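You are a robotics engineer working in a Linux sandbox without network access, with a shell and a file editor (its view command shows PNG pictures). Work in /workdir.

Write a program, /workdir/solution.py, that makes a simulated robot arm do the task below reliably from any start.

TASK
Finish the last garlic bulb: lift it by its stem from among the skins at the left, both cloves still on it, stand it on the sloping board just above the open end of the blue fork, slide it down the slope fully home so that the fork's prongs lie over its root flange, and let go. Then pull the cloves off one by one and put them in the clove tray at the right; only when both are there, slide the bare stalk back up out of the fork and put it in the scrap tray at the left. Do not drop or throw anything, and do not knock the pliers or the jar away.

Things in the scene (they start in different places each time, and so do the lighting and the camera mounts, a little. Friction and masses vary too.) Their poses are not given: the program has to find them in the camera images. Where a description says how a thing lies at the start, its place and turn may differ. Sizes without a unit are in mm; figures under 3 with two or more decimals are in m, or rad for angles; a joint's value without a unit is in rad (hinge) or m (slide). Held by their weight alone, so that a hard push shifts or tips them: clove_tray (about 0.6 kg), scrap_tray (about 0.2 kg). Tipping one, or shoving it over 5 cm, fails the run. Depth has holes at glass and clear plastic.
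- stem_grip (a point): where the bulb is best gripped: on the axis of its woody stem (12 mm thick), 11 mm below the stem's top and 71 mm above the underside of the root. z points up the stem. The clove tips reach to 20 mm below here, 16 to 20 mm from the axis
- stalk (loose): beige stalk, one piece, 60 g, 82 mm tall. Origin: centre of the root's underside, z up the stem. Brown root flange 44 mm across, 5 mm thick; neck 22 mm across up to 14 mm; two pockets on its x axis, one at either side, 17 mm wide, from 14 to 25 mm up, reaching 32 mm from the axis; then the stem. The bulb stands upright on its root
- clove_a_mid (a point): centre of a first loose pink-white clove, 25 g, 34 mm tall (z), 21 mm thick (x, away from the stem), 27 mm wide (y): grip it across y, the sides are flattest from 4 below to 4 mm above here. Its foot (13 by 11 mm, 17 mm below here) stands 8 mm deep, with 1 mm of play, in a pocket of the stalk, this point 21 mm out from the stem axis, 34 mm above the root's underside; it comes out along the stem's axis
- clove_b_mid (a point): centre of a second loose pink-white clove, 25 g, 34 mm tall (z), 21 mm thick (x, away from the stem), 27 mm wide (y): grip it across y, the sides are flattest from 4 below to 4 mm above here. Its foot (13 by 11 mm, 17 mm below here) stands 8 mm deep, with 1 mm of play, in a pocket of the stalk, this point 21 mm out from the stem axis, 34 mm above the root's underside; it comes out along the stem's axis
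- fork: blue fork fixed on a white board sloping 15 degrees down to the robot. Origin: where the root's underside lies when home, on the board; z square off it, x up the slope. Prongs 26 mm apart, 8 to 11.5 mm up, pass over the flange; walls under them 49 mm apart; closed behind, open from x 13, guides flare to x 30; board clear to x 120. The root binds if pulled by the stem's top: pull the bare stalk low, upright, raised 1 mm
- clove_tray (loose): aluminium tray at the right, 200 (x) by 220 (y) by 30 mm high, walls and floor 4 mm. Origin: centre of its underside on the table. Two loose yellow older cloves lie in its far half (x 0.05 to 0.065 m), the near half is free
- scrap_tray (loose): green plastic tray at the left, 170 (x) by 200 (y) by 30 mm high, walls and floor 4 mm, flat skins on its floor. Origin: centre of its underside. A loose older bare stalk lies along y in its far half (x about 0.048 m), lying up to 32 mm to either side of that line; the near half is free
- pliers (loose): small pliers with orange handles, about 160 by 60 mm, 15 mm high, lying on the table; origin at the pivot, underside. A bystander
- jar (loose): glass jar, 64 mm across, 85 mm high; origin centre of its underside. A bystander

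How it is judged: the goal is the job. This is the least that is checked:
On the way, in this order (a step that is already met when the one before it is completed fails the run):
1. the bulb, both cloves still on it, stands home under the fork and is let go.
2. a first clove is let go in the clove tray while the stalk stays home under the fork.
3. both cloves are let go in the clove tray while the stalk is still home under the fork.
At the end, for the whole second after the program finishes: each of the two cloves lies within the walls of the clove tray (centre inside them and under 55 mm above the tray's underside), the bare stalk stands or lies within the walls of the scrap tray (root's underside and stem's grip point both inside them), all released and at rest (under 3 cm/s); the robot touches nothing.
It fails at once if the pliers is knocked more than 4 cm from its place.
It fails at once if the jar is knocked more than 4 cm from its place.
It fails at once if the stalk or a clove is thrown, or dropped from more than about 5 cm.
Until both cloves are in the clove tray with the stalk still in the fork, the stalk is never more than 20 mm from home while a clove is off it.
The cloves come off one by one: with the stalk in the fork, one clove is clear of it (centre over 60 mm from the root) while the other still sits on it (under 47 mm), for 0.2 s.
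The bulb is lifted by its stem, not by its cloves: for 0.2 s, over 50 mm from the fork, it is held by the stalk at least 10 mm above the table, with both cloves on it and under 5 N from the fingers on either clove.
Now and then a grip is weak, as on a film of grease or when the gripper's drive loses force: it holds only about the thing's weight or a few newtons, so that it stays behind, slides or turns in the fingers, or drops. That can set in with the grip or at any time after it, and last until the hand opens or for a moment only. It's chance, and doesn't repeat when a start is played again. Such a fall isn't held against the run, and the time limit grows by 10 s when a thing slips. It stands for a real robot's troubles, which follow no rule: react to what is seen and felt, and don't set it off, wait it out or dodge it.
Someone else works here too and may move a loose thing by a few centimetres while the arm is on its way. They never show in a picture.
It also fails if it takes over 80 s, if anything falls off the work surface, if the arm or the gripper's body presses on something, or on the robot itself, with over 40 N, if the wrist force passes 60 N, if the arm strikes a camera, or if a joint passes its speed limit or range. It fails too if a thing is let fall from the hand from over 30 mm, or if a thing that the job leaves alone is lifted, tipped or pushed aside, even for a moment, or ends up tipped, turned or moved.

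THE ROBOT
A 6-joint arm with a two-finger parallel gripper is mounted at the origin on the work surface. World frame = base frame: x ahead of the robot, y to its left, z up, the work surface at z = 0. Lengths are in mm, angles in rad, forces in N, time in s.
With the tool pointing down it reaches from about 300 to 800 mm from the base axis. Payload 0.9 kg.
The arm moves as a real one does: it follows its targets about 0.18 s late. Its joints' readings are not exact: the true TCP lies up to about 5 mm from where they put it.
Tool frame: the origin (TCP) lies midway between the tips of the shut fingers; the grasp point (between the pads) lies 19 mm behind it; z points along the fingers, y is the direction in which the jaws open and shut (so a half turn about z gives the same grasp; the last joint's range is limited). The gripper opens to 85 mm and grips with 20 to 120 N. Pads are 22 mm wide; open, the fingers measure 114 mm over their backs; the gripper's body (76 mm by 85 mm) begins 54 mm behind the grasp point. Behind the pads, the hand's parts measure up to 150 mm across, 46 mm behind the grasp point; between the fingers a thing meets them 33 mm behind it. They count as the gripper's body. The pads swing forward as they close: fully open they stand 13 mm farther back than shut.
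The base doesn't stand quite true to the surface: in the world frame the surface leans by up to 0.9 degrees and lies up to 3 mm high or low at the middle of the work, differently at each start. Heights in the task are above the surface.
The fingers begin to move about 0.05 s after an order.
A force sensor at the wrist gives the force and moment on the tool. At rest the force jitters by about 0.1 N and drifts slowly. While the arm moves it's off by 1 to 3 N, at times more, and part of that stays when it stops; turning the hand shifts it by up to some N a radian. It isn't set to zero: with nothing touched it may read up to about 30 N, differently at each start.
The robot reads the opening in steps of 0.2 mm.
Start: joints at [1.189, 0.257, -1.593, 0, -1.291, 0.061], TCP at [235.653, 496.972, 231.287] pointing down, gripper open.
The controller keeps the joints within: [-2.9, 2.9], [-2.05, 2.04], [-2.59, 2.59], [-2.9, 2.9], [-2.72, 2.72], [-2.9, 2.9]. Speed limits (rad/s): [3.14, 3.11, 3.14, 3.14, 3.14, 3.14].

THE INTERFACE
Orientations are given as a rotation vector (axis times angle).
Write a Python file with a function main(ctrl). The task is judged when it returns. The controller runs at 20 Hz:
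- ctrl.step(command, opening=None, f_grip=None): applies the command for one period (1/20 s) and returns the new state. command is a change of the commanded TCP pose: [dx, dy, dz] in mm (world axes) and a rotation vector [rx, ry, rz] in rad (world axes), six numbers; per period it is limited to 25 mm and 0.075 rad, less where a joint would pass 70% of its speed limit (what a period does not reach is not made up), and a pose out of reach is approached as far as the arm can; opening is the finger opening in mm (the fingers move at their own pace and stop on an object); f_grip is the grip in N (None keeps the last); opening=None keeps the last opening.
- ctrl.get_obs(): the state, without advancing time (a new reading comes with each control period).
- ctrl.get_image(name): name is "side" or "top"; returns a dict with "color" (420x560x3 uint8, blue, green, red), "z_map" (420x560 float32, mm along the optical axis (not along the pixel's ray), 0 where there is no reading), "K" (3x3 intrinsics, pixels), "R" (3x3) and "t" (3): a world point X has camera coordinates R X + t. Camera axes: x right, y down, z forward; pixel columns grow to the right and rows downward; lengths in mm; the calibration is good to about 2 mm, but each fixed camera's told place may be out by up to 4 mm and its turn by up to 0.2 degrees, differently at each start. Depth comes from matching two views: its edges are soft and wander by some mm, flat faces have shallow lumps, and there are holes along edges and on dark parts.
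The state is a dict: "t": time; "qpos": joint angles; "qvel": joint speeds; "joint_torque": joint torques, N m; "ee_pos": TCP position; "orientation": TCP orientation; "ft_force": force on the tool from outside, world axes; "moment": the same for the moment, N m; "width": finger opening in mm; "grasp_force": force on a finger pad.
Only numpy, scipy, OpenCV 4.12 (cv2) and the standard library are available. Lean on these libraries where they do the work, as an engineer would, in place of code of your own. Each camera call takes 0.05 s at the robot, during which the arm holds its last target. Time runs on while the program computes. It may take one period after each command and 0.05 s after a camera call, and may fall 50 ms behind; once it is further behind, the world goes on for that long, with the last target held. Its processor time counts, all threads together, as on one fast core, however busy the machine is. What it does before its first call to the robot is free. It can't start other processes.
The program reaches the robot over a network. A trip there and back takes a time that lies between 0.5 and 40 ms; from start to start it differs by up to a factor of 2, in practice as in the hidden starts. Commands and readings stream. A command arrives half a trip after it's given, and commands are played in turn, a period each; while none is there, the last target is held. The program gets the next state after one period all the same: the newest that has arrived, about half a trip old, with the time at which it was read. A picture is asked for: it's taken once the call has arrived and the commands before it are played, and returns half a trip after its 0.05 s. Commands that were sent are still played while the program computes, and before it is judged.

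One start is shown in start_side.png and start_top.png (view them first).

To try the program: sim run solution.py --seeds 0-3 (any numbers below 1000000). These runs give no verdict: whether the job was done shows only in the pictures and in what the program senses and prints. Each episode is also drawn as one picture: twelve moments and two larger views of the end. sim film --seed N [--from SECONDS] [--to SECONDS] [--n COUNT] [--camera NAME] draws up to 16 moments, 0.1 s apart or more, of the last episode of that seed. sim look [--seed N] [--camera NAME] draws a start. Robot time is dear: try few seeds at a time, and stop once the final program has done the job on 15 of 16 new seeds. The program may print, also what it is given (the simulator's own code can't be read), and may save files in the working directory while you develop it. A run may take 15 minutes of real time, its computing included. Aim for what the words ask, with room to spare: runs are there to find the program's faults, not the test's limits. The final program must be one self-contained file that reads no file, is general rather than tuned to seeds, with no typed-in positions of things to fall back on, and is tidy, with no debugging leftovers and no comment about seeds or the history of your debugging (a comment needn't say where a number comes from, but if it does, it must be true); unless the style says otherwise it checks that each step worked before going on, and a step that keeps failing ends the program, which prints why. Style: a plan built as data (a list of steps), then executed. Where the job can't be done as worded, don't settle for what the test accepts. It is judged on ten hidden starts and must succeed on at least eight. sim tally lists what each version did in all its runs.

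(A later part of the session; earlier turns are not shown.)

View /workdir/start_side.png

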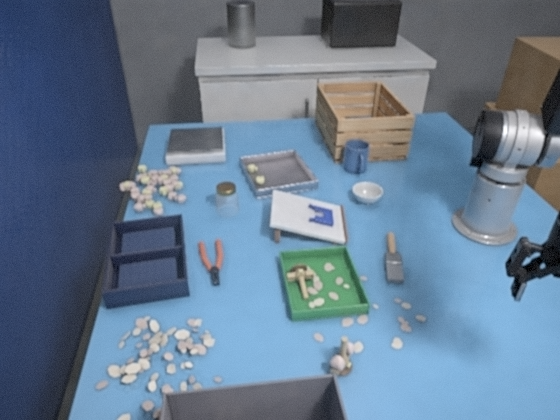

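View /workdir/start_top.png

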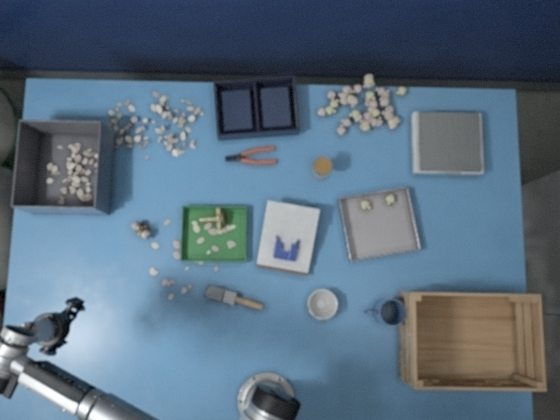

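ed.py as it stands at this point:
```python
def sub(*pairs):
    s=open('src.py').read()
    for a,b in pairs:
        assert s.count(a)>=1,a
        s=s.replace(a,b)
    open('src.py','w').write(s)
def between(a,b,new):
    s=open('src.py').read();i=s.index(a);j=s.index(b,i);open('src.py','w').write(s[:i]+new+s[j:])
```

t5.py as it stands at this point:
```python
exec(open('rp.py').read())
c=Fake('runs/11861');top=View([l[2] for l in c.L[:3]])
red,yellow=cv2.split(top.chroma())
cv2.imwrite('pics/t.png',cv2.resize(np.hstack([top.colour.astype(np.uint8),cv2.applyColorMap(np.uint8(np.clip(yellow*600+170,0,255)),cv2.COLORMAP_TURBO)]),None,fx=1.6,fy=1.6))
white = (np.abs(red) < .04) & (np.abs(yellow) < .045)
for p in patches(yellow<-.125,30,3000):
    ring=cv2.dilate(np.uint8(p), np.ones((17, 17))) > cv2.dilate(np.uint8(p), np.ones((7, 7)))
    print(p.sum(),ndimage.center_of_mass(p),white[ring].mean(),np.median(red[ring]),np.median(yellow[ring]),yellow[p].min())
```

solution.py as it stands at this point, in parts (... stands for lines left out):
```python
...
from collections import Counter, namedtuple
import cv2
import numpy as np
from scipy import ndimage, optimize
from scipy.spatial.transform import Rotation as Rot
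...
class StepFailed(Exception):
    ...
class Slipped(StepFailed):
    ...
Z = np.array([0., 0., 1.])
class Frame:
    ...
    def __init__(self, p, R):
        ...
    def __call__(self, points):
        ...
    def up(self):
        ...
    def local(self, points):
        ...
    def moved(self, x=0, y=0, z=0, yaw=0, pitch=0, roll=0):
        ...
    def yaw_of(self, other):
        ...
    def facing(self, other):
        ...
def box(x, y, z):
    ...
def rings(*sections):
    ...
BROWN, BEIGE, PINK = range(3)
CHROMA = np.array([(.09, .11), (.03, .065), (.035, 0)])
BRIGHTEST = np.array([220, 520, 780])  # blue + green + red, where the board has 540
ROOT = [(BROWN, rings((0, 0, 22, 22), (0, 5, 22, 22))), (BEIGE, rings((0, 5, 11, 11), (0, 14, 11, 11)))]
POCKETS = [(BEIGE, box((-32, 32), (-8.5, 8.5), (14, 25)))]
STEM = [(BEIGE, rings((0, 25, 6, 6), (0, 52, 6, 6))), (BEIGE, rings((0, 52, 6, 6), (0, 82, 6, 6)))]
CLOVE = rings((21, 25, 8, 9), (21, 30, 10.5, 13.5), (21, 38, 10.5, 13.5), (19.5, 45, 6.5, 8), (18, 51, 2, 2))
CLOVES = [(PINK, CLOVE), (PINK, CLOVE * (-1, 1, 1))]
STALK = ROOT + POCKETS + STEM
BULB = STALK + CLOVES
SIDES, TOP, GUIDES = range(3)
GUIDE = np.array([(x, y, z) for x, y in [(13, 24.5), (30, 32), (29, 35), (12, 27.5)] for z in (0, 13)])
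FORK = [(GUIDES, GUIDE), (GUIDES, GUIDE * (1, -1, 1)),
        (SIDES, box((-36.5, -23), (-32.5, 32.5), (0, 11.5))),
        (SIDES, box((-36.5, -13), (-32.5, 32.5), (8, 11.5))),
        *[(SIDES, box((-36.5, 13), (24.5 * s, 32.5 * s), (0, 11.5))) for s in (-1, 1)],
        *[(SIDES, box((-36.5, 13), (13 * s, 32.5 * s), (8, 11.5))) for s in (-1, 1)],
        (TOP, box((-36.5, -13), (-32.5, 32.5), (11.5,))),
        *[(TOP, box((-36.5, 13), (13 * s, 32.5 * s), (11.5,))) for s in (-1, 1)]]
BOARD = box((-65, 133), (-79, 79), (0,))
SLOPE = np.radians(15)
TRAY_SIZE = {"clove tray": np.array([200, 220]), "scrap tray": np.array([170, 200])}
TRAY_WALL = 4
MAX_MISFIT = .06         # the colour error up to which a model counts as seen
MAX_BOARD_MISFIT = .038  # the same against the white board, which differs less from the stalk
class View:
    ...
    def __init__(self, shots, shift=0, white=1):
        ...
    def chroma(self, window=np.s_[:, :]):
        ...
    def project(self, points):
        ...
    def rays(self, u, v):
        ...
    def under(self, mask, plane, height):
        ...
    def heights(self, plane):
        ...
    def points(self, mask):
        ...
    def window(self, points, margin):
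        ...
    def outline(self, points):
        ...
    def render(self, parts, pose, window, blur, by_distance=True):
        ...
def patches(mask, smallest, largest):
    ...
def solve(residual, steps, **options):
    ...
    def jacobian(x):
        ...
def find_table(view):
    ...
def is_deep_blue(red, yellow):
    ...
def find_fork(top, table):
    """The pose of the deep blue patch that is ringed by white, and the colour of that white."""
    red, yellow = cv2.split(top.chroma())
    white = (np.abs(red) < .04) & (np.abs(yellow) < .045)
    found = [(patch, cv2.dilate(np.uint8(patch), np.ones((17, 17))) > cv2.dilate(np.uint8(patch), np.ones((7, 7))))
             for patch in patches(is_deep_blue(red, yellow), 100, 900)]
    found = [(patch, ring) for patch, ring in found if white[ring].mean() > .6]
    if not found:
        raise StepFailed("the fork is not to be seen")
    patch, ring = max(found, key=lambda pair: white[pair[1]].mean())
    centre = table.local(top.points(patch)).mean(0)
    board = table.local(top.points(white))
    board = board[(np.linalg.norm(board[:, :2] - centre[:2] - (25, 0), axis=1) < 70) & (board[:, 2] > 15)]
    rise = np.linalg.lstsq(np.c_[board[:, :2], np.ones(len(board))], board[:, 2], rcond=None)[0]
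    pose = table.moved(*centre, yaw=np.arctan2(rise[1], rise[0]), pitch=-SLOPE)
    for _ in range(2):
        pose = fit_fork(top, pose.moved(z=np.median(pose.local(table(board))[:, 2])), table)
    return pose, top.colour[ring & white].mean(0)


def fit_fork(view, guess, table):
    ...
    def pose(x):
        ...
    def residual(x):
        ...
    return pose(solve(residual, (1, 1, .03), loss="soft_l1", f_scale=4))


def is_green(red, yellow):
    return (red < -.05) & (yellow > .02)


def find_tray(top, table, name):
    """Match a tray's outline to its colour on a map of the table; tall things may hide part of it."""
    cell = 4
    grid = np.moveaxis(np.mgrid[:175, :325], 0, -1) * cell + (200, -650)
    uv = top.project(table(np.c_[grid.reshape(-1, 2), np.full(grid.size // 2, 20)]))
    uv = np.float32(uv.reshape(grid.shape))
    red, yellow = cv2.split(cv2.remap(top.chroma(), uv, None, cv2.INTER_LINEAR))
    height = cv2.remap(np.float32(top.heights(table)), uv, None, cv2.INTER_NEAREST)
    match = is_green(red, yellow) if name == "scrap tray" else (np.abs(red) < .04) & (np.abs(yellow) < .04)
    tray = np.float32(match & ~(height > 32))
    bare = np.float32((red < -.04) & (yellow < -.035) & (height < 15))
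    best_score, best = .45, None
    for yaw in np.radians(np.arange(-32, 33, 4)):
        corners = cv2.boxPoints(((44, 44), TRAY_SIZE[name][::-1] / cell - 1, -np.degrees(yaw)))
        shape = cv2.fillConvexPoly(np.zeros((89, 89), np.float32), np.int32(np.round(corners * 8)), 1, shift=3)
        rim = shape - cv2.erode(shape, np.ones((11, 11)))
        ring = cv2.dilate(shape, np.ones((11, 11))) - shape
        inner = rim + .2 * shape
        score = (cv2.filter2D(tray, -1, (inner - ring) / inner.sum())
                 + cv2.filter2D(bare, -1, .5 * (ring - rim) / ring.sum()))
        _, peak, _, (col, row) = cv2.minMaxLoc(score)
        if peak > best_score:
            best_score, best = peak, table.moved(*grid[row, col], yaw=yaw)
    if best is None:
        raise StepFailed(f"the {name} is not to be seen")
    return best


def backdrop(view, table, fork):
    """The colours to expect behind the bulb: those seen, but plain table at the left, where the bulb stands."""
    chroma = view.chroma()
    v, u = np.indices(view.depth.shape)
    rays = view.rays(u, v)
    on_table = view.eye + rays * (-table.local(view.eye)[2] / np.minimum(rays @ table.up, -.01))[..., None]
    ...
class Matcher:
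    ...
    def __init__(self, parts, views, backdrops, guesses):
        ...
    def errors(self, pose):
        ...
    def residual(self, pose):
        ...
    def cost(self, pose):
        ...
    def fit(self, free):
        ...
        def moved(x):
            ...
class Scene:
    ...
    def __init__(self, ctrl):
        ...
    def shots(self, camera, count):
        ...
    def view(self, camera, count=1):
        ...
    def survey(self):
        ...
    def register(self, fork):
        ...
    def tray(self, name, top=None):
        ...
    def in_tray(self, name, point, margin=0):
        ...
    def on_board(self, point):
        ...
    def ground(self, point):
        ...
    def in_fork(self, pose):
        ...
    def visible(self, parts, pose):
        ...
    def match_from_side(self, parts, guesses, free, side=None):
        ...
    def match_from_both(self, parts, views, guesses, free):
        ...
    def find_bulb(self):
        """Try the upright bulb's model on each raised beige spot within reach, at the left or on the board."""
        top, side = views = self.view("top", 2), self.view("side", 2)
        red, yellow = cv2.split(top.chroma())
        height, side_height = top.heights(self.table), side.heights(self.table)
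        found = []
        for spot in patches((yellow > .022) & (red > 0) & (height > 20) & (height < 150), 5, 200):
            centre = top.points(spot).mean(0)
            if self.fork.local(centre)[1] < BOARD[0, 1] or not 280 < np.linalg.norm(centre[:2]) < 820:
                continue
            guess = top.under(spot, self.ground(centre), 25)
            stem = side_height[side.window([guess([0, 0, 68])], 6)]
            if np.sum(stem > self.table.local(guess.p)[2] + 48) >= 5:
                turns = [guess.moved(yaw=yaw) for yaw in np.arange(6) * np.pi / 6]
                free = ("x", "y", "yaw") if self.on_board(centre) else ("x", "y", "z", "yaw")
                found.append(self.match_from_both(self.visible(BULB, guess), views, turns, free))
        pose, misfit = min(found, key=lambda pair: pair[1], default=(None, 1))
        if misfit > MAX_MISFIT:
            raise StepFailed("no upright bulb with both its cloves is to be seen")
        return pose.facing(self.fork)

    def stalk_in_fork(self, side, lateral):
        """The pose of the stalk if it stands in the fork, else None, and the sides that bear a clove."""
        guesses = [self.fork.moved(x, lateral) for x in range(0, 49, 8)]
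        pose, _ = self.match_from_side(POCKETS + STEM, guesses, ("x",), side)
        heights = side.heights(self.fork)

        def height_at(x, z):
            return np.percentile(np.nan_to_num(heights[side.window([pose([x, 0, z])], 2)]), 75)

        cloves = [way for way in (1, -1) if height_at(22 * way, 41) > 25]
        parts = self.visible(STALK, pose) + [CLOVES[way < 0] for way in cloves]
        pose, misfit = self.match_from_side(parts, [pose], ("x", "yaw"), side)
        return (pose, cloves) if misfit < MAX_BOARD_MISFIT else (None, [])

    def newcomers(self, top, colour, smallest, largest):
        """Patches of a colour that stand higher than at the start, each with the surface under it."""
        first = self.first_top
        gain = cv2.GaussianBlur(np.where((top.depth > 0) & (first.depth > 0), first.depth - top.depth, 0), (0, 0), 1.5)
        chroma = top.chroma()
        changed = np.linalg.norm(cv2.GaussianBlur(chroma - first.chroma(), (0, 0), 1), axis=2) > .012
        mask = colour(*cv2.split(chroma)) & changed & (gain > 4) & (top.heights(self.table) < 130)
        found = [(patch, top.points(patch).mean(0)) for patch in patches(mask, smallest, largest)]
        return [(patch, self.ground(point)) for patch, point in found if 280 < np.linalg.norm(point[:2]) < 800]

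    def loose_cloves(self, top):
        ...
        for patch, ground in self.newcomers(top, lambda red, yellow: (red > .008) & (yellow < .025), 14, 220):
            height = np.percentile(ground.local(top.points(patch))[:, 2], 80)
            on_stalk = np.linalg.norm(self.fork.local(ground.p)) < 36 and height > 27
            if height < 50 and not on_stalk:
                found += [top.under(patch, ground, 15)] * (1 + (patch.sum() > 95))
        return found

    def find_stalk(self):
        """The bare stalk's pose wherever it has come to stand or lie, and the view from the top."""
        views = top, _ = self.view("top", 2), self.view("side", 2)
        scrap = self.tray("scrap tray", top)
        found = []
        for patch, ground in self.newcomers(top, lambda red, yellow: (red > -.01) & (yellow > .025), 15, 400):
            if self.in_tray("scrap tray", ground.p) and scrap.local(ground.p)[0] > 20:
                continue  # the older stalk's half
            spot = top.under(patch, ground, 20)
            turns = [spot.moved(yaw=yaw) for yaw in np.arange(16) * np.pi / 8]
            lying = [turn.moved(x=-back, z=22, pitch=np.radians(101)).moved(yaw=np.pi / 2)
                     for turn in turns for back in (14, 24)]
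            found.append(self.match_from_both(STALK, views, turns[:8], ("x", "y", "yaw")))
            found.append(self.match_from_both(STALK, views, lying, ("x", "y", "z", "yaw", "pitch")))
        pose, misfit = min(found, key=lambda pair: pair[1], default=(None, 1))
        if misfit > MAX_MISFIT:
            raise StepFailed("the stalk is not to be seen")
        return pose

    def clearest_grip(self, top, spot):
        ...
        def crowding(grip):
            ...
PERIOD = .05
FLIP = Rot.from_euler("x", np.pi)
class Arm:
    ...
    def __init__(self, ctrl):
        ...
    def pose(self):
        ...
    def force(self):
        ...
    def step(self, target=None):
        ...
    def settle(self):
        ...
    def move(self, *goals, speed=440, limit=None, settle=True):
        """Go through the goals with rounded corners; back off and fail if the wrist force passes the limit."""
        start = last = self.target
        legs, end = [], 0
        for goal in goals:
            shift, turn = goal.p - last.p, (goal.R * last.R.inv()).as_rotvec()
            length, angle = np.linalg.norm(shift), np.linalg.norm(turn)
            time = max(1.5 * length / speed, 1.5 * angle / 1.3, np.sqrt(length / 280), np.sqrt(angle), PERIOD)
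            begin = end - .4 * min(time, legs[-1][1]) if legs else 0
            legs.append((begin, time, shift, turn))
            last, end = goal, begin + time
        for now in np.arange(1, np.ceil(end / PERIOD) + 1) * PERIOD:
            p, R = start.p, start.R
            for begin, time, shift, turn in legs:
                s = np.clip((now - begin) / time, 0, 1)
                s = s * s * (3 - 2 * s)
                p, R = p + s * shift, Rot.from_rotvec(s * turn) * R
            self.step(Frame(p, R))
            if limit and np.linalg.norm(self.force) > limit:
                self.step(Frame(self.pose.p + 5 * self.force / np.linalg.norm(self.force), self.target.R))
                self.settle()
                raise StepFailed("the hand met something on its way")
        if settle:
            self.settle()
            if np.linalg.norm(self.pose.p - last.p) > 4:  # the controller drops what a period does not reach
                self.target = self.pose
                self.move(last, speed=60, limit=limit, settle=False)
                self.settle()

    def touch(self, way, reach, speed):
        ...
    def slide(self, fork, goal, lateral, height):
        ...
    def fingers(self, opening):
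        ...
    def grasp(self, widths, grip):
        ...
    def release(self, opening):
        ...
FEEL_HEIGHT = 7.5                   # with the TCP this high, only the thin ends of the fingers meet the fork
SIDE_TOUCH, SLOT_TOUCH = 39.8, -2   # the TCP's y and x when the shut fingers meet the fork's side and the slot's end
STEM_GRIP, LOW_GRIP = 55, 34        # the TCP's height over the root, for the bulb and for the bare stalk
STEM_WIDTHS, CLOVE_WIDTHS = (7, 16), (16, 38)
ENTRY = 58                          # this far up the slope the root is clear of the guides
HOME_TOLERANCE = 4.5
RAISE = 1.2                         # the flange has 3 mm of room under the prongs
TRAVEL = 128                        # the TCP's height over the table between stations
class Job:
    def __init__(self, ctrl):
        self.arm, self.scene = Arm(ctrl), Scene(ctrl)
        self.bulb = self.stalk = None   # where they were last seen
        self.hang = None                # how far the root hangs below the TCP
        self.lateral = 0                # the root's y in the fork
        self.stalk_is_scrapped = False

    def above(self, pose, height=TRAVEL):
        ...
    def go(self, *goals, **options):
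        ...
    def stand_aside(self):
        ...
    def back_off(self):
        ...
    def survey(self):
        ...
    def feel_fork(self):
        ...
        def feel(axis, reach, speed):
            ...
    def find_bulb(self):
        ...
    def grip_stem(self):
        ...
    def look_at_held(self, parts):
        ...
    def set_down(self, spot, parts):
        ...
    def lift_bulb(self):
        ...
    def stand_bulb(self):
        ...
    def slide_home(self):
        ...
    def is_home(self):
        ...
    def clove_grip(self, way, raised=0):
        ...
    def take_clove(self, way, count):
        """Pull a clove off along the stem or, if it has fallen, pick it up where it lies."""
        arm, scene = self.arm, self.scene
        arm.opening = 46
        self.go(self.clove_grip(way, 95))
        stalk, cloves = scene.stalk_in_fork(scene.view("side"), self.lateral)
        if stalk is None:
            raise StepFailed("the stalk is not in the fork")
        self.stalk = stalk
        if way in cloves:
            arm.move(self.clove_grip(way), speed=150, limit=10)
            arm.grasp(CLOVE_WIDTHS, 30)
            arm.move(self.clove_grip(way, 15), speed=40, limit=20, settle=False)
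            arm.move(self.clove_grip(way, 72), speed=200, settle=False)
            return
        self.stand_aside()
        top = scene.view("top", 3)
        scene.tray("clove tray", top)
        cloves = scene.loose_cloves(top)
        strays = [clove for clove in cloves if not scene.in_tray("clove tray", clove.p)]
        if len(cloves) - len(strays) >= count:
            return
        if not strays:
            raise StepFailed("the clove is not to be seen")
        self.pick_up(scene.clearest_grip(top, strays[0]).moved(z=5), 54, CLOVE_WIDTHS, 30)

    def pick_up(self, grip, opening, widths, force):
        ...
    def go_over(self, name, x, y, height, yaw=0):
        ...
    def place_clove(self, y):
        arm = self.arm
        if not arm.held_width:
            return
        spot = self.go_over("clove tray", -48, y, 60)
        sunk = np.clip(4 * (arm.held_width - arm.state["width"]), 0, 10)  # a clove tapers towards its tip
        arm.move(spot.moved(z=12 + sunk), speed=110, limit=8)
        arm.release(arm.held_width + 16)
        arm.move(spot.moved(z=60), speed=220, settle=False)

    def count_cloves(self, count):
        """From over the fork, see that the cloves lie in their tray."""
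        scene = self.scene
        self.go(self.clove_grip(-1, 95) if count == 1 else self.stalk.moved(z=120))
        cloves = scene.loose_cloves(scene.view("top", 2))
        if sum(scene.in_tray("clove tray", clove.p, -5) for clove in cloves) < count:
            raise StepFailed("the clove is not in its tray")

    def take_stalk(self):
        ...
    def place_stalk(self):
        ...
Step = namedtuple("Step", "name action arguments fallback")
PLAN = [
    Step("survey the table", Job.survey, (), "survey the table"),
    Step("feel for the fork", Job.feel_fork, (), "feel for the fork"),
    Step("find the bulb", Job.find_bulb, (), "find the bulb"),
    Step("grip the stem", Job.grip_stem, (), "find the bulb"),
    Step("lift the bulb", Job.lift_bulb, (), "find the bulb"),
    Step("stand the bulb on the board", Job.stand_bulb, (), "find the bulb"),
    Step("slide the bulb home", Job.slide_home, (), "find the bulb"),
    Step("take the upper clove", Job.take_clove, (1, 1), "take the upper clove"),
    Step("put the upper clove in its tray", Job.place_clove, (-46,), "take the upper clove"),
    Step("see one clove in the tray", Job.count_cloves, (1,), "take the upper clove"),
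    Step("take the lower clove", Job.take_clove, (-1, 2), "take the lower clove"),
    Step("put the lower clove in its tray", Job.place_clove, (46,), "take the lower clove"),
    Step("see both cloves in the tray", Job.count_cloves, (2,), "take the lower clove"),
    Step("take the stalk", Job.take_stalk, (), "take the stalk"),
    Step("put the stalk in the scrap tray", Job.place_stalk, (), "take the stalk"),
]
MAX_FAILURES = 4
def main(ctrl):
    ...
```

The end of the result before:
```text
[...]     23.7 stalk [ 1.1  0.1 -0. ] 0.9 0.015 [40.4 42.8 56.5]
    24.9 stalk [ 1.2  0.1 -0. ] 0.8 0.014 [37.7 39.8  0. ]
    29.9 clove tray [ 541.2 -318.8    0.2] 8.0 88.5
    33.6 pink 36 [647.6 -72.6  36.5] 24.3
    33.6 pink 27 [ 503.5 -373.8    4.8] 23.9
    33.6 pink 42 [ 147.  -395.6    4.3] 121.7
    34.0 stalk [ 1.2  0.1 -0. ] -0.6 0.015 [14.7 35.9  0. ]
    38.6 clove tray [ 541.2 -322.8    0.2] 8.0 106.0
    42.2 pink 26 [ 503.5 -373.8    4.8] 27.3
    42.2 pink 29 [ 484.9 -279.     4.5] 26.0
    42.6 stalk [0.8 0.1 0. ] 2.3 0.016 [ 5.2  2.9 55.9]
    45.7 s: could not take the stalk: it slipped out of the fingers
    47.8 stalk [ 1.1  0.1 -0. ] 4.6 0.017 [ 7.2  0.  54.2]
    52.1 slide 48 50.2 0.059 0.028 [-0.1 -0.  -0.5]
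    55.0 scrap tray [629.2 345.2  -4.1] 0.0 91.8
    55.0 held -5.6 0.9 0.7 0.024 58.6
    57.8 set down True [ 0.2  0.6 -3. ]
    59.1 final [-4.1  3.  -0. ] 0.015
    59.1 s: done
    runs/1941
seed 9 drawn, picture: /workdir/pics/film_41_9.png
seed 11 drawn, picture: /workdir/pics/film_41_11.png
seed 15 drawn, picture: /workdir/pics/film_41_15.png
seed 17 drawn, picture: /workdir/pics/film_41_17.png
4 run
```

```bash
cd /workdir; cat > t8.py <<'E'
exec(open('rp.py').read());QUIET=True
rows=[]
for d,ts in(('6039',(31.4,36.4)),('3606',(41,)),('1941',(42.2,))):
  c,S=load('runs/'+d)
  for t in ts:
    v,_=at(c,S,t,'top');w=v.window(S.trays['clove tray'](box((-130,130),(-140,140),(0,))),0);ch=v.chroma();h=v.heights(S.table)
    cm=lambda a:cv2.applyColorMap(np.uint8(np.clip(np.nan_to_num(a),0,255)),cv2.COLORMAP_TURBO)
    rows.append(np.hstack([cv2.resize(a[w],(380,380),interpolation=0) for a in(v.colour.clip(0,255).astype(np.uint8),cm(ch[...,0]*2000+128),cm(ch[...,1]*2000+128),cm(h*5+60),cm(S.first_top.heights(S.table)*5+60))]))
cv2.imwrite('pics/t.png',np.vstack(rows))
c,S=load('runs/3606')
for t in(23.1,32.5,41.5):
    v,_=at(c,S,t);print(np.nan_to_num(v.heights(S.fork),nan=-99)[v.window(S.fork(box((-33,33),(0,),(20,52))),1)].astype(int)[::2])
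E
python3 t8.py
```

View /workdir/pics/t.png

```text
[[-99 -99 -41 -39 -44 -41 -44 -44 -41 -40 -42 -37 -38 -33 -20 -99 -99  47  57 -99 -99 -99 -99 -20 -25 -30 -30 -27 -29 -28 -26]
 [-12 -16 -22 -23 -24 -25 -99 -99 -99 -99 -99 -99 -23 -24  -9 -99 -99  50  49 -99 -99 -99 -99 -24 -31 -31 -29 -28 -31 -28 -28]
 [ -4  -3  -4  -3  -2   4 -99 -99 -99 -99 -99 -99 -99  10 -99 -99  43  44 -99 -99 -99 -99 -22 -31 -31 -33 -32 -30 -29 -30 -28]
 [ -3  -3   2   5 -99 -99  30  36  38  42  39  33 -99 -99 -99  36  41  40 -99 -99  -1 -99 -99 -28 -30 -30 -29 -32 -31 -31 -30]
 [ -4   0   2  11  17  29  32  35  37  37  36  31  25 -99  31  36  36 -99 -99 -99   9   4 -99 -99 -99 -99 -99 -99 -99 -99 -23]
 [ -3   0   4  14  20  25  28  30  32  33  30  27  30  28  33  30  30 -99 -99 -99 -99 -99 -99 -99 -99 -99 -99 -99 -99 -99 -99]
 [ -6  -3   2  14  17  21  21  23  23  25  26  25  28  26  28  27  25  22  19  22  27  33  35  34  31 -99 -99 -99 -99  -4  -6]
 [ -5  -4   1   6  11  13  16  16  18  19  17  21  23  25  25  25  24  23  22  26  30  31  35  37  34  32  25  14   4   0  -4]
 [ -5  -3   0   2   1   6   5   9  10  12  15  16  18  20  22  24  23  21  20  23  25  30  30  31  33  33  22  14   4  -1  -2]
 [ -5 -99  -7  -2  -3   1   5   3   6   7  11  13  16  18  17  16  15  18  18  19  21  22  25  26  24  25  18  12   4  -1  -2]]
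[[-99 -99 -41 -40 -42 -39 -43 -43 -40 -40 -39 -37 -38 -32 -99 -99 -99  49  58  52 -99 -99 -99 -24 -29 -31 -30 -29 -30 -26 -24]
 [-21 -24 -25 -26 -99 -99 -99 -99 -99 -34 -37 -33 -33 -25 -99 -99 -99  49  49 -99  18  -1 -17 -26 -28 -31 -28 -31 -30 -28 -26]
 [ -5 -12 -10 -10  -9 -12 -14 -14 -16 -18 -19 -15 -14  -3  15 -99  43  45  35  20   0 -14 -23 -26 -32 -33 -30 -30 -30 -30 -25]
 [ -3  -3  -4  -4  -2  -1  -5  -6  -5  -5  -5  -3   0  13 -99  37  40  34  28  13   3 -99 -10 -21 -23 -26 -28 -30 -31 -29 -28]
 [ -4  -3  -1   5   6   6   5   4   1   2   1   4  10  21  33  36  35  26  21  20  19  19 -99 -99 -99 -99 -99 -99 -99 -99 -22]
 [ -2  -2   1  11  13  15  17  13  14  14  16  15  20  24  30  31  26  22  22  26 -99  33  33  36  27 -99 -99 -99  -5  -8 -10]
 [ -1  -1   2   6  14  19  15  18  18  20  19  22  26  22  27  27  25  21  23  25  34  34  36  37  38  34  23 -99 -99   3  -1]
 [ -3   0   3   5   9  12  13  15  17  18  18  21  23  22  26  25  23  24  23  26  29  34  36  33  34  29  28  20 -99   7   0]
 [  0  -2  -1   2   4   5   7   7  11  11  15  17  19  18  18  18  19  20  23  23  26  28  29  30  30  27  24  17  10   3   0]
 [ -3  -1  -1   3   3   3   8   8   8   8  10  12  13  16  15  16  16  18  16  19  19  22  22  23  23  22  14  10   4   2  -1]]
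[[-99 -99 -45 -47 -50 -46 -43 -44 -43 -42 -42 -41 -37 -34 -20 -99 -99  52  57  50 -99 -99  -9 -19 -29 -26 -25 -23 -25 -22 -25]
 [-25 -29 -99 -99 -99 -99 -99 -99 -99 -40 -39 -35 -36 -30 -14 -99 -99  48  48  37  18   0 -18 -26 -30 -30 -26 -27 -26 -26 -24]
 [ -7 -10 -10 -10 -99 -99 -99 -99 -99 -23 -23 -21 -20 -11   3  22  35  44  41  26  10  -7 -22 -28 -30 -29 -28 -28 -28 -25 -25]
 [ -4  -4  -4  -5  -4  -6  -5  -6  -9  -6  -6  -7  -3   2  15  29  39  40  33 -99   2 -13 -21 -26 -28 -30 -30 -29 -26 -26 -23]
 [  0  -1   0 -99 -99 -99   3   3   0  -1  -1   0   2  11  21  27  35  32  27  16   2  -5 -15 -16 -17 -99 -99 -99 -99 -99 -20]
 [ -4   0   2 -99  12  13  16  16  14  13  11  10  15  16  24  32  32  25  16   8   2  -3  -5  -7  -8  -8  -6  -7 -11  -8  -8]
 [ -1   1   5  10  15  17  19  16  21  18  19  20  23  24  26  29  25  23  13   7   4  -1   0  -3  -4  -4  -2  -3  -3   0  -3]
 [ -2   2   5   7   9  14  15  16  16  17  19  17  22  22  23  25  21  21  17  12  13  11   6   8   4   6   5  -1   2  -2   0]
 [ -3  -3   1   2   2   4   3 -99  11  10  14  15  18  18  21  21  20  24  19  21  19  17  15  17  15  15  13   8   4   2   0]
 [ -3  -3  -1  -1   2   1   5   8   4   8   9  13  15  14  18  20  20  18  19  17  18  19  19  18  19  15  13   9   7   2   2]]
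```

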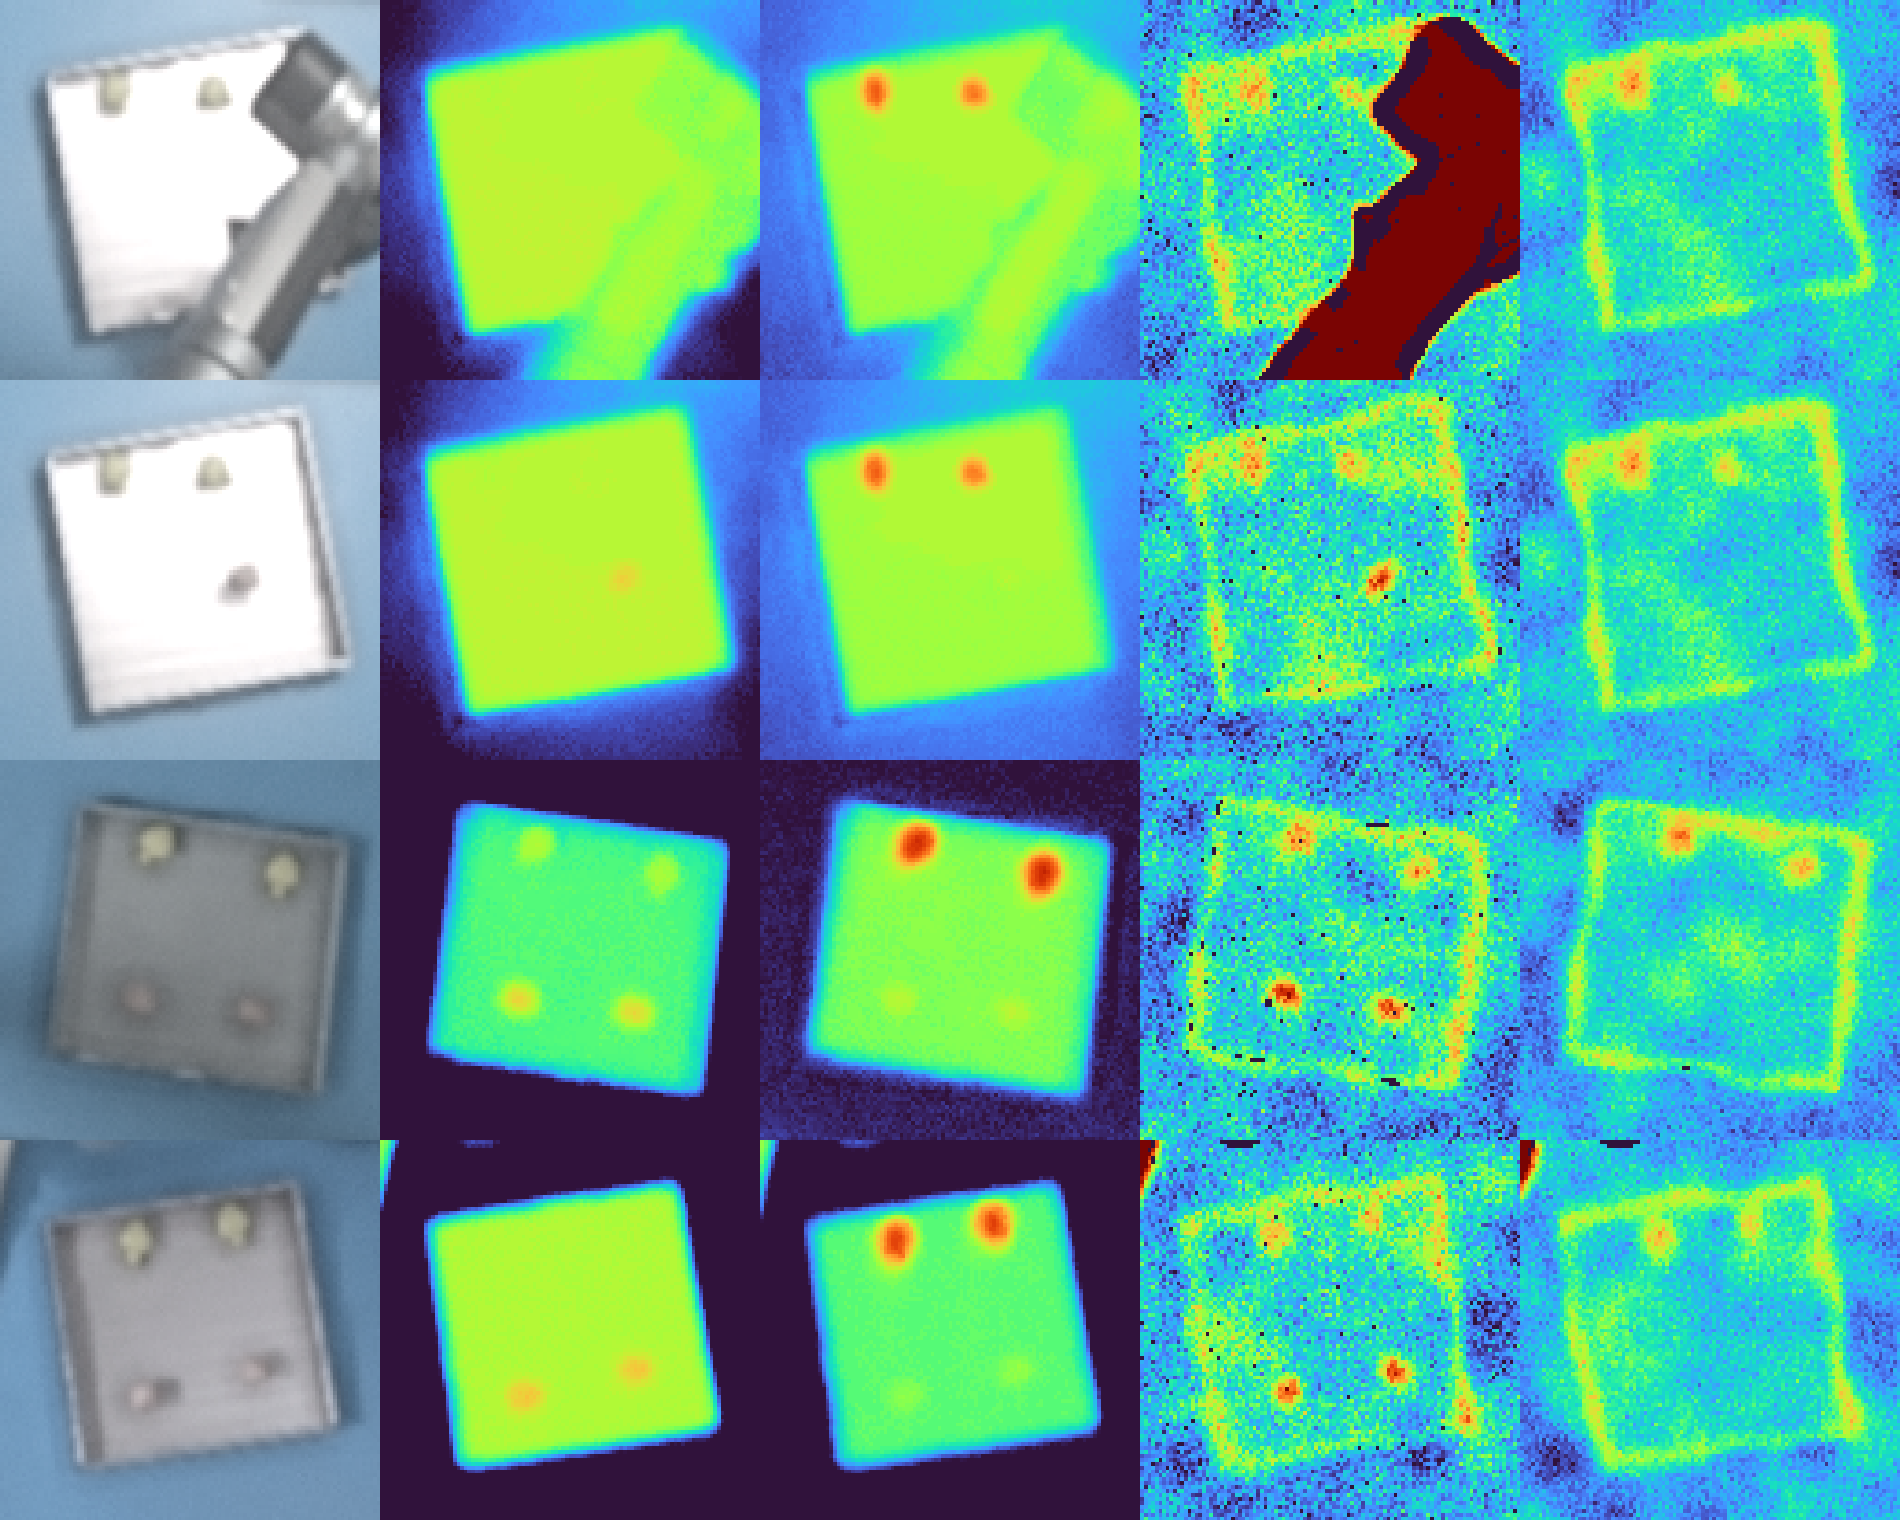

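```bash
cd /workdir; python3 - <<'E'
from ed import *
between('def find_tray','    if best is None:\n        raise StepFailed(f"the {name}','''def find_tray(top, table, name):
    """Match a tray's outline to its colour and its rim on a map of the table; the arm may hide part of it."""
    cell = 4
    grid = np.moveaxis(np.mgrid[:175, :325], 0, -1) * cell + (200, -650)
    uv = top.project(table(np.c_[grid.reshape(-1, 2), np.full(grid.size // 2, 24)]))
    uv = np.float32(uv.reshape(grid.shape))
    red, yellow = cv2.split(cv2.remap(top.chroma(), uv, None, cv2.INTER_LINEAR))
    height = cv2.remap(np.float32(np.nan_to_num(top.heights(table))), uv, None, cv2.INTER_NEAREST)
    height = cv2.medianBlur(height, 3)
    shown = ~ndimage.binary_dilation(height > 100, iterations=6) & (height < 36)
    match = is_green(red, yellow) if name == "scrap tray" else (np.abs(red) < .028) & (np.abs(yellow) < .04)
    tray = np.float32(match & shown)
    bare = np.float32((red < -.028) & (yellow < -.012) & shown)
    ridge = np.float32(np.clip(cv2.morphologyEx(height, cv2.MORPH_TOPHAT, np.ones((9, 9))) / 12, 0, 1) * shown)
    best_score, best = .55, None
    for yaw in np.radians(np.arange(-32, 33, 4)):
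        corners = cv2.boxPoints(((44, 44), TRAY_SIZE[name][::-1] / cell - 1, -np.degrees(yaw)))
        shape = cv2.fillConvexPoly(np.zeros((89, 89), np.float32), np.int32(np.round(corners * 8)), 1, shift=3)
        band = shape - cv2.erode(shape, np.ones((11, 11)))
        ring = cv2.dilate(shape, np.ones((11, 11))) - shape
        rim = cv2.morphologyEx(shape, cv2.MORPH_GRADIENT, np.ones((3, 3)))
        inner = band + .2 * shape
        score = (cv2.filter2D(tray, -1, (inner - ring) / inner.sum())
                 + cv2.filter2D(bare, -1, .5 * (ring - band) / ring.sum())
                 + cv2.filter2D(ridge, -1, .6 * rim / rim.sum()))
        _, peak, _, (col, row) = cv2.minMaxLoc(score)
        if peak > best_score:
            best_score, best = peak, table.moved(*grid[row, col], yaw=yaw)
''')
between("        def height_at","        parts = self.visible(STALK",'''        def height_at(way):
            seen = heights[side.outline(pose(CLOVE[16:] * (way, 1, 1) + (2 * way, 0, 0)))]
            return np.percentile(np.r_[seen[np.isfinite(seen)], 0], 70)

        cloves = [way for way in (1, -1) if height_at(way) > 25]
''')
sub(("[height_at(22, 41), height_at(-22, 41), height_at(0, 70)]","[height_at(1), height_at(-1)]"))
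between("    def newcomers","    def find_stalk",'''    def newcomers(self, top, mask, smallest, largest):
        """The patches of a mask, within reach, that stand higher than at the start; each with its ground."""
        first = self.first_top
        gain = np.where((top.depth > 0) & (first.depth > 0), first.depth - top.depth, 0)
        mask = mask & (cv2.GaussianBlur(gain, (0, 0), 1.5) > 5) & ~(top.heights(self.table) > 130)
        found = [top.points(patch) for patch in patches(mask, smallest, largest)]
        return [(patch, self.ground(points.mean(0))) for patch, points in zip(patches(mask, smallest, largest), found)
                if len(points) and 300 < np.linalg.norm(points.mean(0)[:2]) < 800]

    def loose_cloves(self, top):
        """A frame under each clove that is off the stalk: a low bump, redder than what is around it, not yellow."""
        red, yellow = cv2.split(cv2.GaussianBlur(top.chroma(), (0, 0), 1))
        redder = cv2.morphologyEx(red, cv2.MORPH_TOPHAT, cv2.getStructuringElement(cv2.MORPH_ELLIPSE, (17, 17)))
        found = []
        for patch, ground in self.newcomers(top, (redder > .005) & (red > -.012) & (yellow < .025), 12, 200):
            height = np.percentile(ground.local(top.points(patch))[:, 2], 85)
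            spot = top.under(patch, ground, 15)
            on_stalk = np.linalg.norm(self.fork.local(spot.p)) < 38
            on_rim = self.in_tray("clove tray", spot.p, -12) and not self.in_tray("clove tray", spot.p, 3)
            beside_yellow = yellow[ndimage.binary_dilation(patch, iterations=2)].max() > .04
            log("pink", patch.sum(), spot.p, height, on_stalk, on_rim, beside_yellow)  #DEV
            if 11 < height < 45 and not (on_stalk or on_rim or beside_yellow):
                found.append(spot)
        return found

    def sort_cloves(self, top):
        """How many loose cloves lie in their tray, and the frames under those that do not."""
        cloves = self.loose_cloves(top)
        strays = [clove for clove in cloves if not self.in_tray("clove tray", clove.p)]
        return len(cloves) - len(strays), strays

''')
sub(('''        found = [top.points(patch) for patch in patches(mask, smallest, largest)]
        return [(patch, self.ground(points.mean(0))) for patch, points in zip(patches(mask, smallest, largest), found)
''','''        found = [(patch, top.points(patch)) for patch in patches(mask, smallest, largest)]
        return [(patch, self.ground(points.mean(0))) for patch, points in found
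'''),
("        for patch, ground in self.newcomers(top, lambda red, yellow: (red > -.01) & (yellow > .025), 15, 400):",
"        red, yellow = cv2.split(top.chroma())\n        for patch, ground in self.newcomers(top, (red > -.01) & (yellow > .022), 15, 400):"),
('''        cloves = scene.loose_cloves(top)
        strays = [clove for clove in cloves if not scene.in_tray("clove tray", clove.p)]
        if len(cloves) - len(strays) >= count:
''','''        in_tray, strays = scene.sort_cloves(top)
        if in_tray >= count:
'''),
('''        cloves = scene.loose_cloves(scene.view("top", 2))
        if sum(scene.in_tray("clove tray", clove.p, -5) for clove in cloves) < count:
''','''        in_tray, strays = scene.sort_cloves(scene.view("top", 2))
        if in_tray < count and (strays or not self.clove_was_placed):
'''),
('see that the cloves lie in their tray."""','''see that the cloves lie in their tray.

        Cloves that touch look like one, so one that was felt in the hand until it was put there also counts,
        as long as none is seen elsewhere.
        """'''),
("        arm.opening = 46\n","        arm.opening, self.clove_was_placed = 46, False\n"),
("        arm.release(arm.held_width + 16)\n","        arm.release(arm.held_width + 16)\n        self.clove_was_placed = True\n"),
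("        self.stalk_is_scrapped = False\n","        self.clove_was_placed = self.stalk_is_scrapped = False\n"),
('''            time = max(1.5 * length / speed, 1.5 * angle / 1.3, np.sqrt(length / 280), np.sqrt(angle), PERIOD)
''','''            twist = abs(turn[2] - np.arctan2(goal.p[1], goal.p[0]) + np.arctan2(last.p[1], last.p[0]))  # last joint
            time = max(1.5 * length / speed, 1.5 * angle / 1.3, 1.5 * twist / 1.8,
                       np.sqrt(length / 280), np.sqrt(angle), PERIOD)
'''))
E
cat > t9.py <<'E'
exec(open('rp.py').read());QUIET=True
import os
for d in sorted(glob.glob('runs/*/shift.pkl')):
    d=os.path.dirname(d)
    try:QUIET=True;c,S=load(d)
    except Exception as e:continue
    print('==',d);T0=dict(S.trays)
    for k,l in enumerate(c.L):
        if not l[1] or l[1]['t']<20:continue
        t=l[1]['t'];p=l[1]['ee_pos'];v=View([l[2]],S.shift[l[0]],S.white);near=np.linalg.norm(p-S.fork([0,0,115]))<45
        if l[0]=='top' and not near:
            n='clove tray' if p[1]<0 else 'scrap tray';QUIET=False;print('%.1f'%t,end=' ');q=find_tray(v,S.table,n);print('       d',T0[n].local(q.p).round(),np.degrees(T0[n].yaw_of(q)).round())
        elif l[0]=='top' and c.L[k-1][0]=='top' and c.L[k-1][1]['t']==t:
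            QUIET=True;n,s=S.sort_cloves(View([l[2],c.L[k-1][2]],S.shift['top'],S.white));print('%.1f'%t,'COUNT',n,[x.p.round() for x in s])
        elif l[0]=='side' and near:
            QUIET=False;print('%.1f'%t,end=' ');S.stalk_in_fork(v,0)
    QUIET=False;print('empty',end=' ');S.stalk_in_fork(View([c.L[3][2]],S.shift['side'],S.white),0)
E
python3 t9.py | sed -z 's/\n       d/  d/g'
```

```text
== runs/11850
23.4 clove tray [ 513.4 -311.8   -7.8] -8.0 127.3  d [-5.  3.  0.] 4.0
23.4 clove tray [ 517.4 -311.8   -7.8] -8.0 125.1  d [-1.  4. -0.] 4.0
36.6 stalk [0.068 0.    0.   ] -3.6 0.009 [40.2 39.4]
37.4 stalk [-0.023 -0.    -0.   ] -3.5 0.009 [39.5 36.8]
42.7 clove tray [ 513.4 -319.8   -7.9] -12.0 96.3  d [-3. -5.  0.] 0.0
46.6 COUNT 1 [array([471.,  21.,  20.]), array([461., 131.,  25.])]
47.1 stalk [0.4 0.  0. ] -6.5 0.009 [20.2 37.2]
52.1 clove tray [ 517.4 -311.8   -7.8] -8.0 105.0  d [-1.  4. -0.] 4.0
55.8 COUNT 2 [array([492., 141.,  34.]), array([304.,  79.,  -2.])]
56.2 stalk [-0.2 -0.   0. ] -2.4 0.011 [19.7 11.2]
63.0 scrap tray [613.4 344.2   1.6] -12.0 113.7  d [ 1. -4. -0.] 0.0
empty stalk [61.6  0.  -0. ] 61.4 0.042 [3.1 4.4]
== runs/11861
empty stalk [62.6  0.   0. ] 55.4 0.048 [-3.5 -9.1]
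== runs/1941
23.7 stalk [ 0.5  0.  -0. ] 0.0 0.015 [38.6 39. ]
24.9 stalk [ 1.3  0.  -0. ] 1.3 0.014 [36.3 37.2]
29.9 clove tray [ 541.2 -318.8    0.2] 4.0 93.6  d [0. 0. 0.] -4.0
33.6 COUNT 1 [array([624., -16.,  26.])]
34.0 stalk [ 1.3  0.  -0. ] -1.5 0.015 [20.9 35.9]
38.6 clove tray [ 541.2 -318.8    0.2] 4.0 112.2  d [0. 0. 0.] -4.0
42.2 COUNT 2 [array([704., 105.,  -4.]), array([652., -24.,  34.])]
42.6 stalk [ 0.7  0.  -0. ] 4.0 0.016 [16.6  6.2]
47.8 stalk [ 1.4  0.  -0. ] 7.9 0.016 [20.9  9.9]
55.0 scrap tray [629.2 341.2  -4.1] 0.0 107.7  d [-0. -4. -0.] 0.0
empty stalk [35.  0. -0.] -86.2 0.042 [1.  5.3]
== runs/2388
23.5 stalk [-0.3 -0.   0. ] -2.0 0.023 [32.  34.4]
24.4 stalk [-1.  0. -0.] 0.2 0.023 [32.8 34.7]
29.5 clove tray [ 578.7 -349.8   -4.6] -12.0 89.3  d [0. 0. 0.] 0.0
33.8 COUNT 1 []
34.2 stalk [-0.4 -0.   0. ] -0.029 0.022 [ 7.7 34.5]
39.3 clove tray [ 582.7 -345.8   -4.6] -12.0 106.3  d [3. 5. 0.] 0.0
43.2 COUNT 2 [array([412.,  60.,  24.])]
43.6 stalk [ 0.5 -0.   0. ] 2.1 0.025 [12.2 15.3]
50.7 scrap tray [618.7 358.1  -8.3] -4.0 117.2  d [0. 0. 0.] 0.0
empty stalk [35.3  0.  -0. ] 6.6 0.049 [-3.8  3.2]
== runs/3606
22.2 stalk [-0.054  0.    -0.   ] 0.016 0.01 [31.6 33.1]
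23.1 stalk [-0.1 -0.   0. ] 0.1 0.009 [32.4 32.8]
28.1 clove tray [ 518.  -343.2   -6.1] -8.0 95.7  d [ 1. -4. -0.] 0.0
32.1 COUNT 1 [array([396., -44.,  21.])]
32.5 stalk [ 0.075 -0.     0.   ] -0.3 0.009 [11.6 33.7]
37.4 clove tray [ 518.  -335.2   -6. ] -8.0 106.2  d [-1.  4. -0.] 0.0
41.0 COUNT 2 [array([421., -56.,  28.]), array([413.,  67.,  -1.])]
41.5 stalk [ 0.3 -0.   0. ] 2.7 0.011 [13.3  7.8]
48.1 scrap tray [622.  224.7   1.7] 12.0 95.9  d [-1. -4.  0.] 0.0
empty stalk [55.8 -0.   0. ] -0.057 0.043 [-0.5  1.5]
== runs/6039
25.2 stalk [-0.2  0.   0. ] 16.0 0.013 [35.7 39. ]
26.2 stalk [0.068 0.    0.   ] 17.5 0.012 [38.2 40.2]
31.4 clove tray [ 547.2 -385.3  -10.8] 12.0 97.4  d [ 5.  3. -0.] 0.0
36.4 COUNT 1 [array([411.,  22.,  17.])]
38.7 stalk [-0.1 -0.  -0. ] 15.9 0.013 [16.8 41.1]
40.7 scrap tray [555.2 338.6  -1.2] 4.0 158.8  d [0. 0. 0.] 0.0
40.7 scrap tray [555.2 338.6  -1.2] 4.0 164.3  d [0. 0. 0.] 0.0
40.7 scrap tray [555.2 338.6  -1.2] 4.0 158.1  d [0. 0. 0.] 0.0
47.6 stalk [-0.2  0.   0. ] 14.3 0.013 [18.8 38.7]
49.7 scrap tray [555.2 338.6  -1.2] 4.0 160.8  d [0. 0. 0.] 0.0
49.7 scrap tray [555.2 338.6  -1.2] 4.0 158.6  d [0. 0. 0.] 0.0
49.7 scrap tray [551.2 338.6  -1.2] 4.0 160.5  d [-4.  0.  0.] 0.0
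56.6 stalk [-0.076 -0.    -0.   ] 15.9 0.013 [20.5 37.8]
58.6 scrap tray [555.2 338.6  -1.2] 4.0 159.8  d [0. 0. 0.] 0.0
58.6 scrap tray [555.2 338.6  -1.2] 4.0 160.6  d [0. 0. 0.] 0.0
58.6 scrap tray [555.2 338.6  -1.2] 4.0 160.4  d [0. 0. 0.] 0.0
65.5 stalk [-0.033 -0.    -0.   ] 15.7 0.013 [20.5 37.5]
67.6 scrap tray [551.2 338.6  -1.2] 4.0 160.6  d [-4.  0.  0.] 0.0
67.6 scrap tray [555.2 338.6  -1.2] 4.0 161.5  d [0. 0. 0.] 0.0
67.6 scrap tray [551.2 338.6  -1.2] 4.0 158.7  d [-4.  0.  0.] 0.0
empty stalk [52.3  0.   0. ] 57.4 0.048 [ -1.5 -31.6]
== runs/9248
29.5 stalk [ 1.6 -0.   0. ] 8.4 0.012 [35.7 38.8]
30.5 stalk [1.5 0.  0. ] 8.3 0.012 [36.5 39.8]
35.4 clove tray [ 617.5 -303.4   -5.2] -4.0 86.7  d [0. 0. 0.] 0.0
39.2 COUNT 1 [array([506., -55.,  23.])]
39.7 stalk [0.9 0.  0. ] 2.5 0.013 [15.4 37.9]
44.5 clove tray [ 617.5 -299.4   -5.2] -8.0 92.2  d [-0.  4. -0.] -4.0
47.9 COUNT 2 [array([495.,  57.,  28.]), array([481., -65.,  15.])]
48.4 stalk [ 1.2 -0.  -0. ] 6.8 0.01 [12.2  2.3]
55.0 scrap tray [569.5 300.6  -4.6] -8.0 119.2  d [0. 0. 0.] 0.0
empty stalk [63.7  0.  -0. ] 59.6 0.049 [ 2.  -1.9]
```

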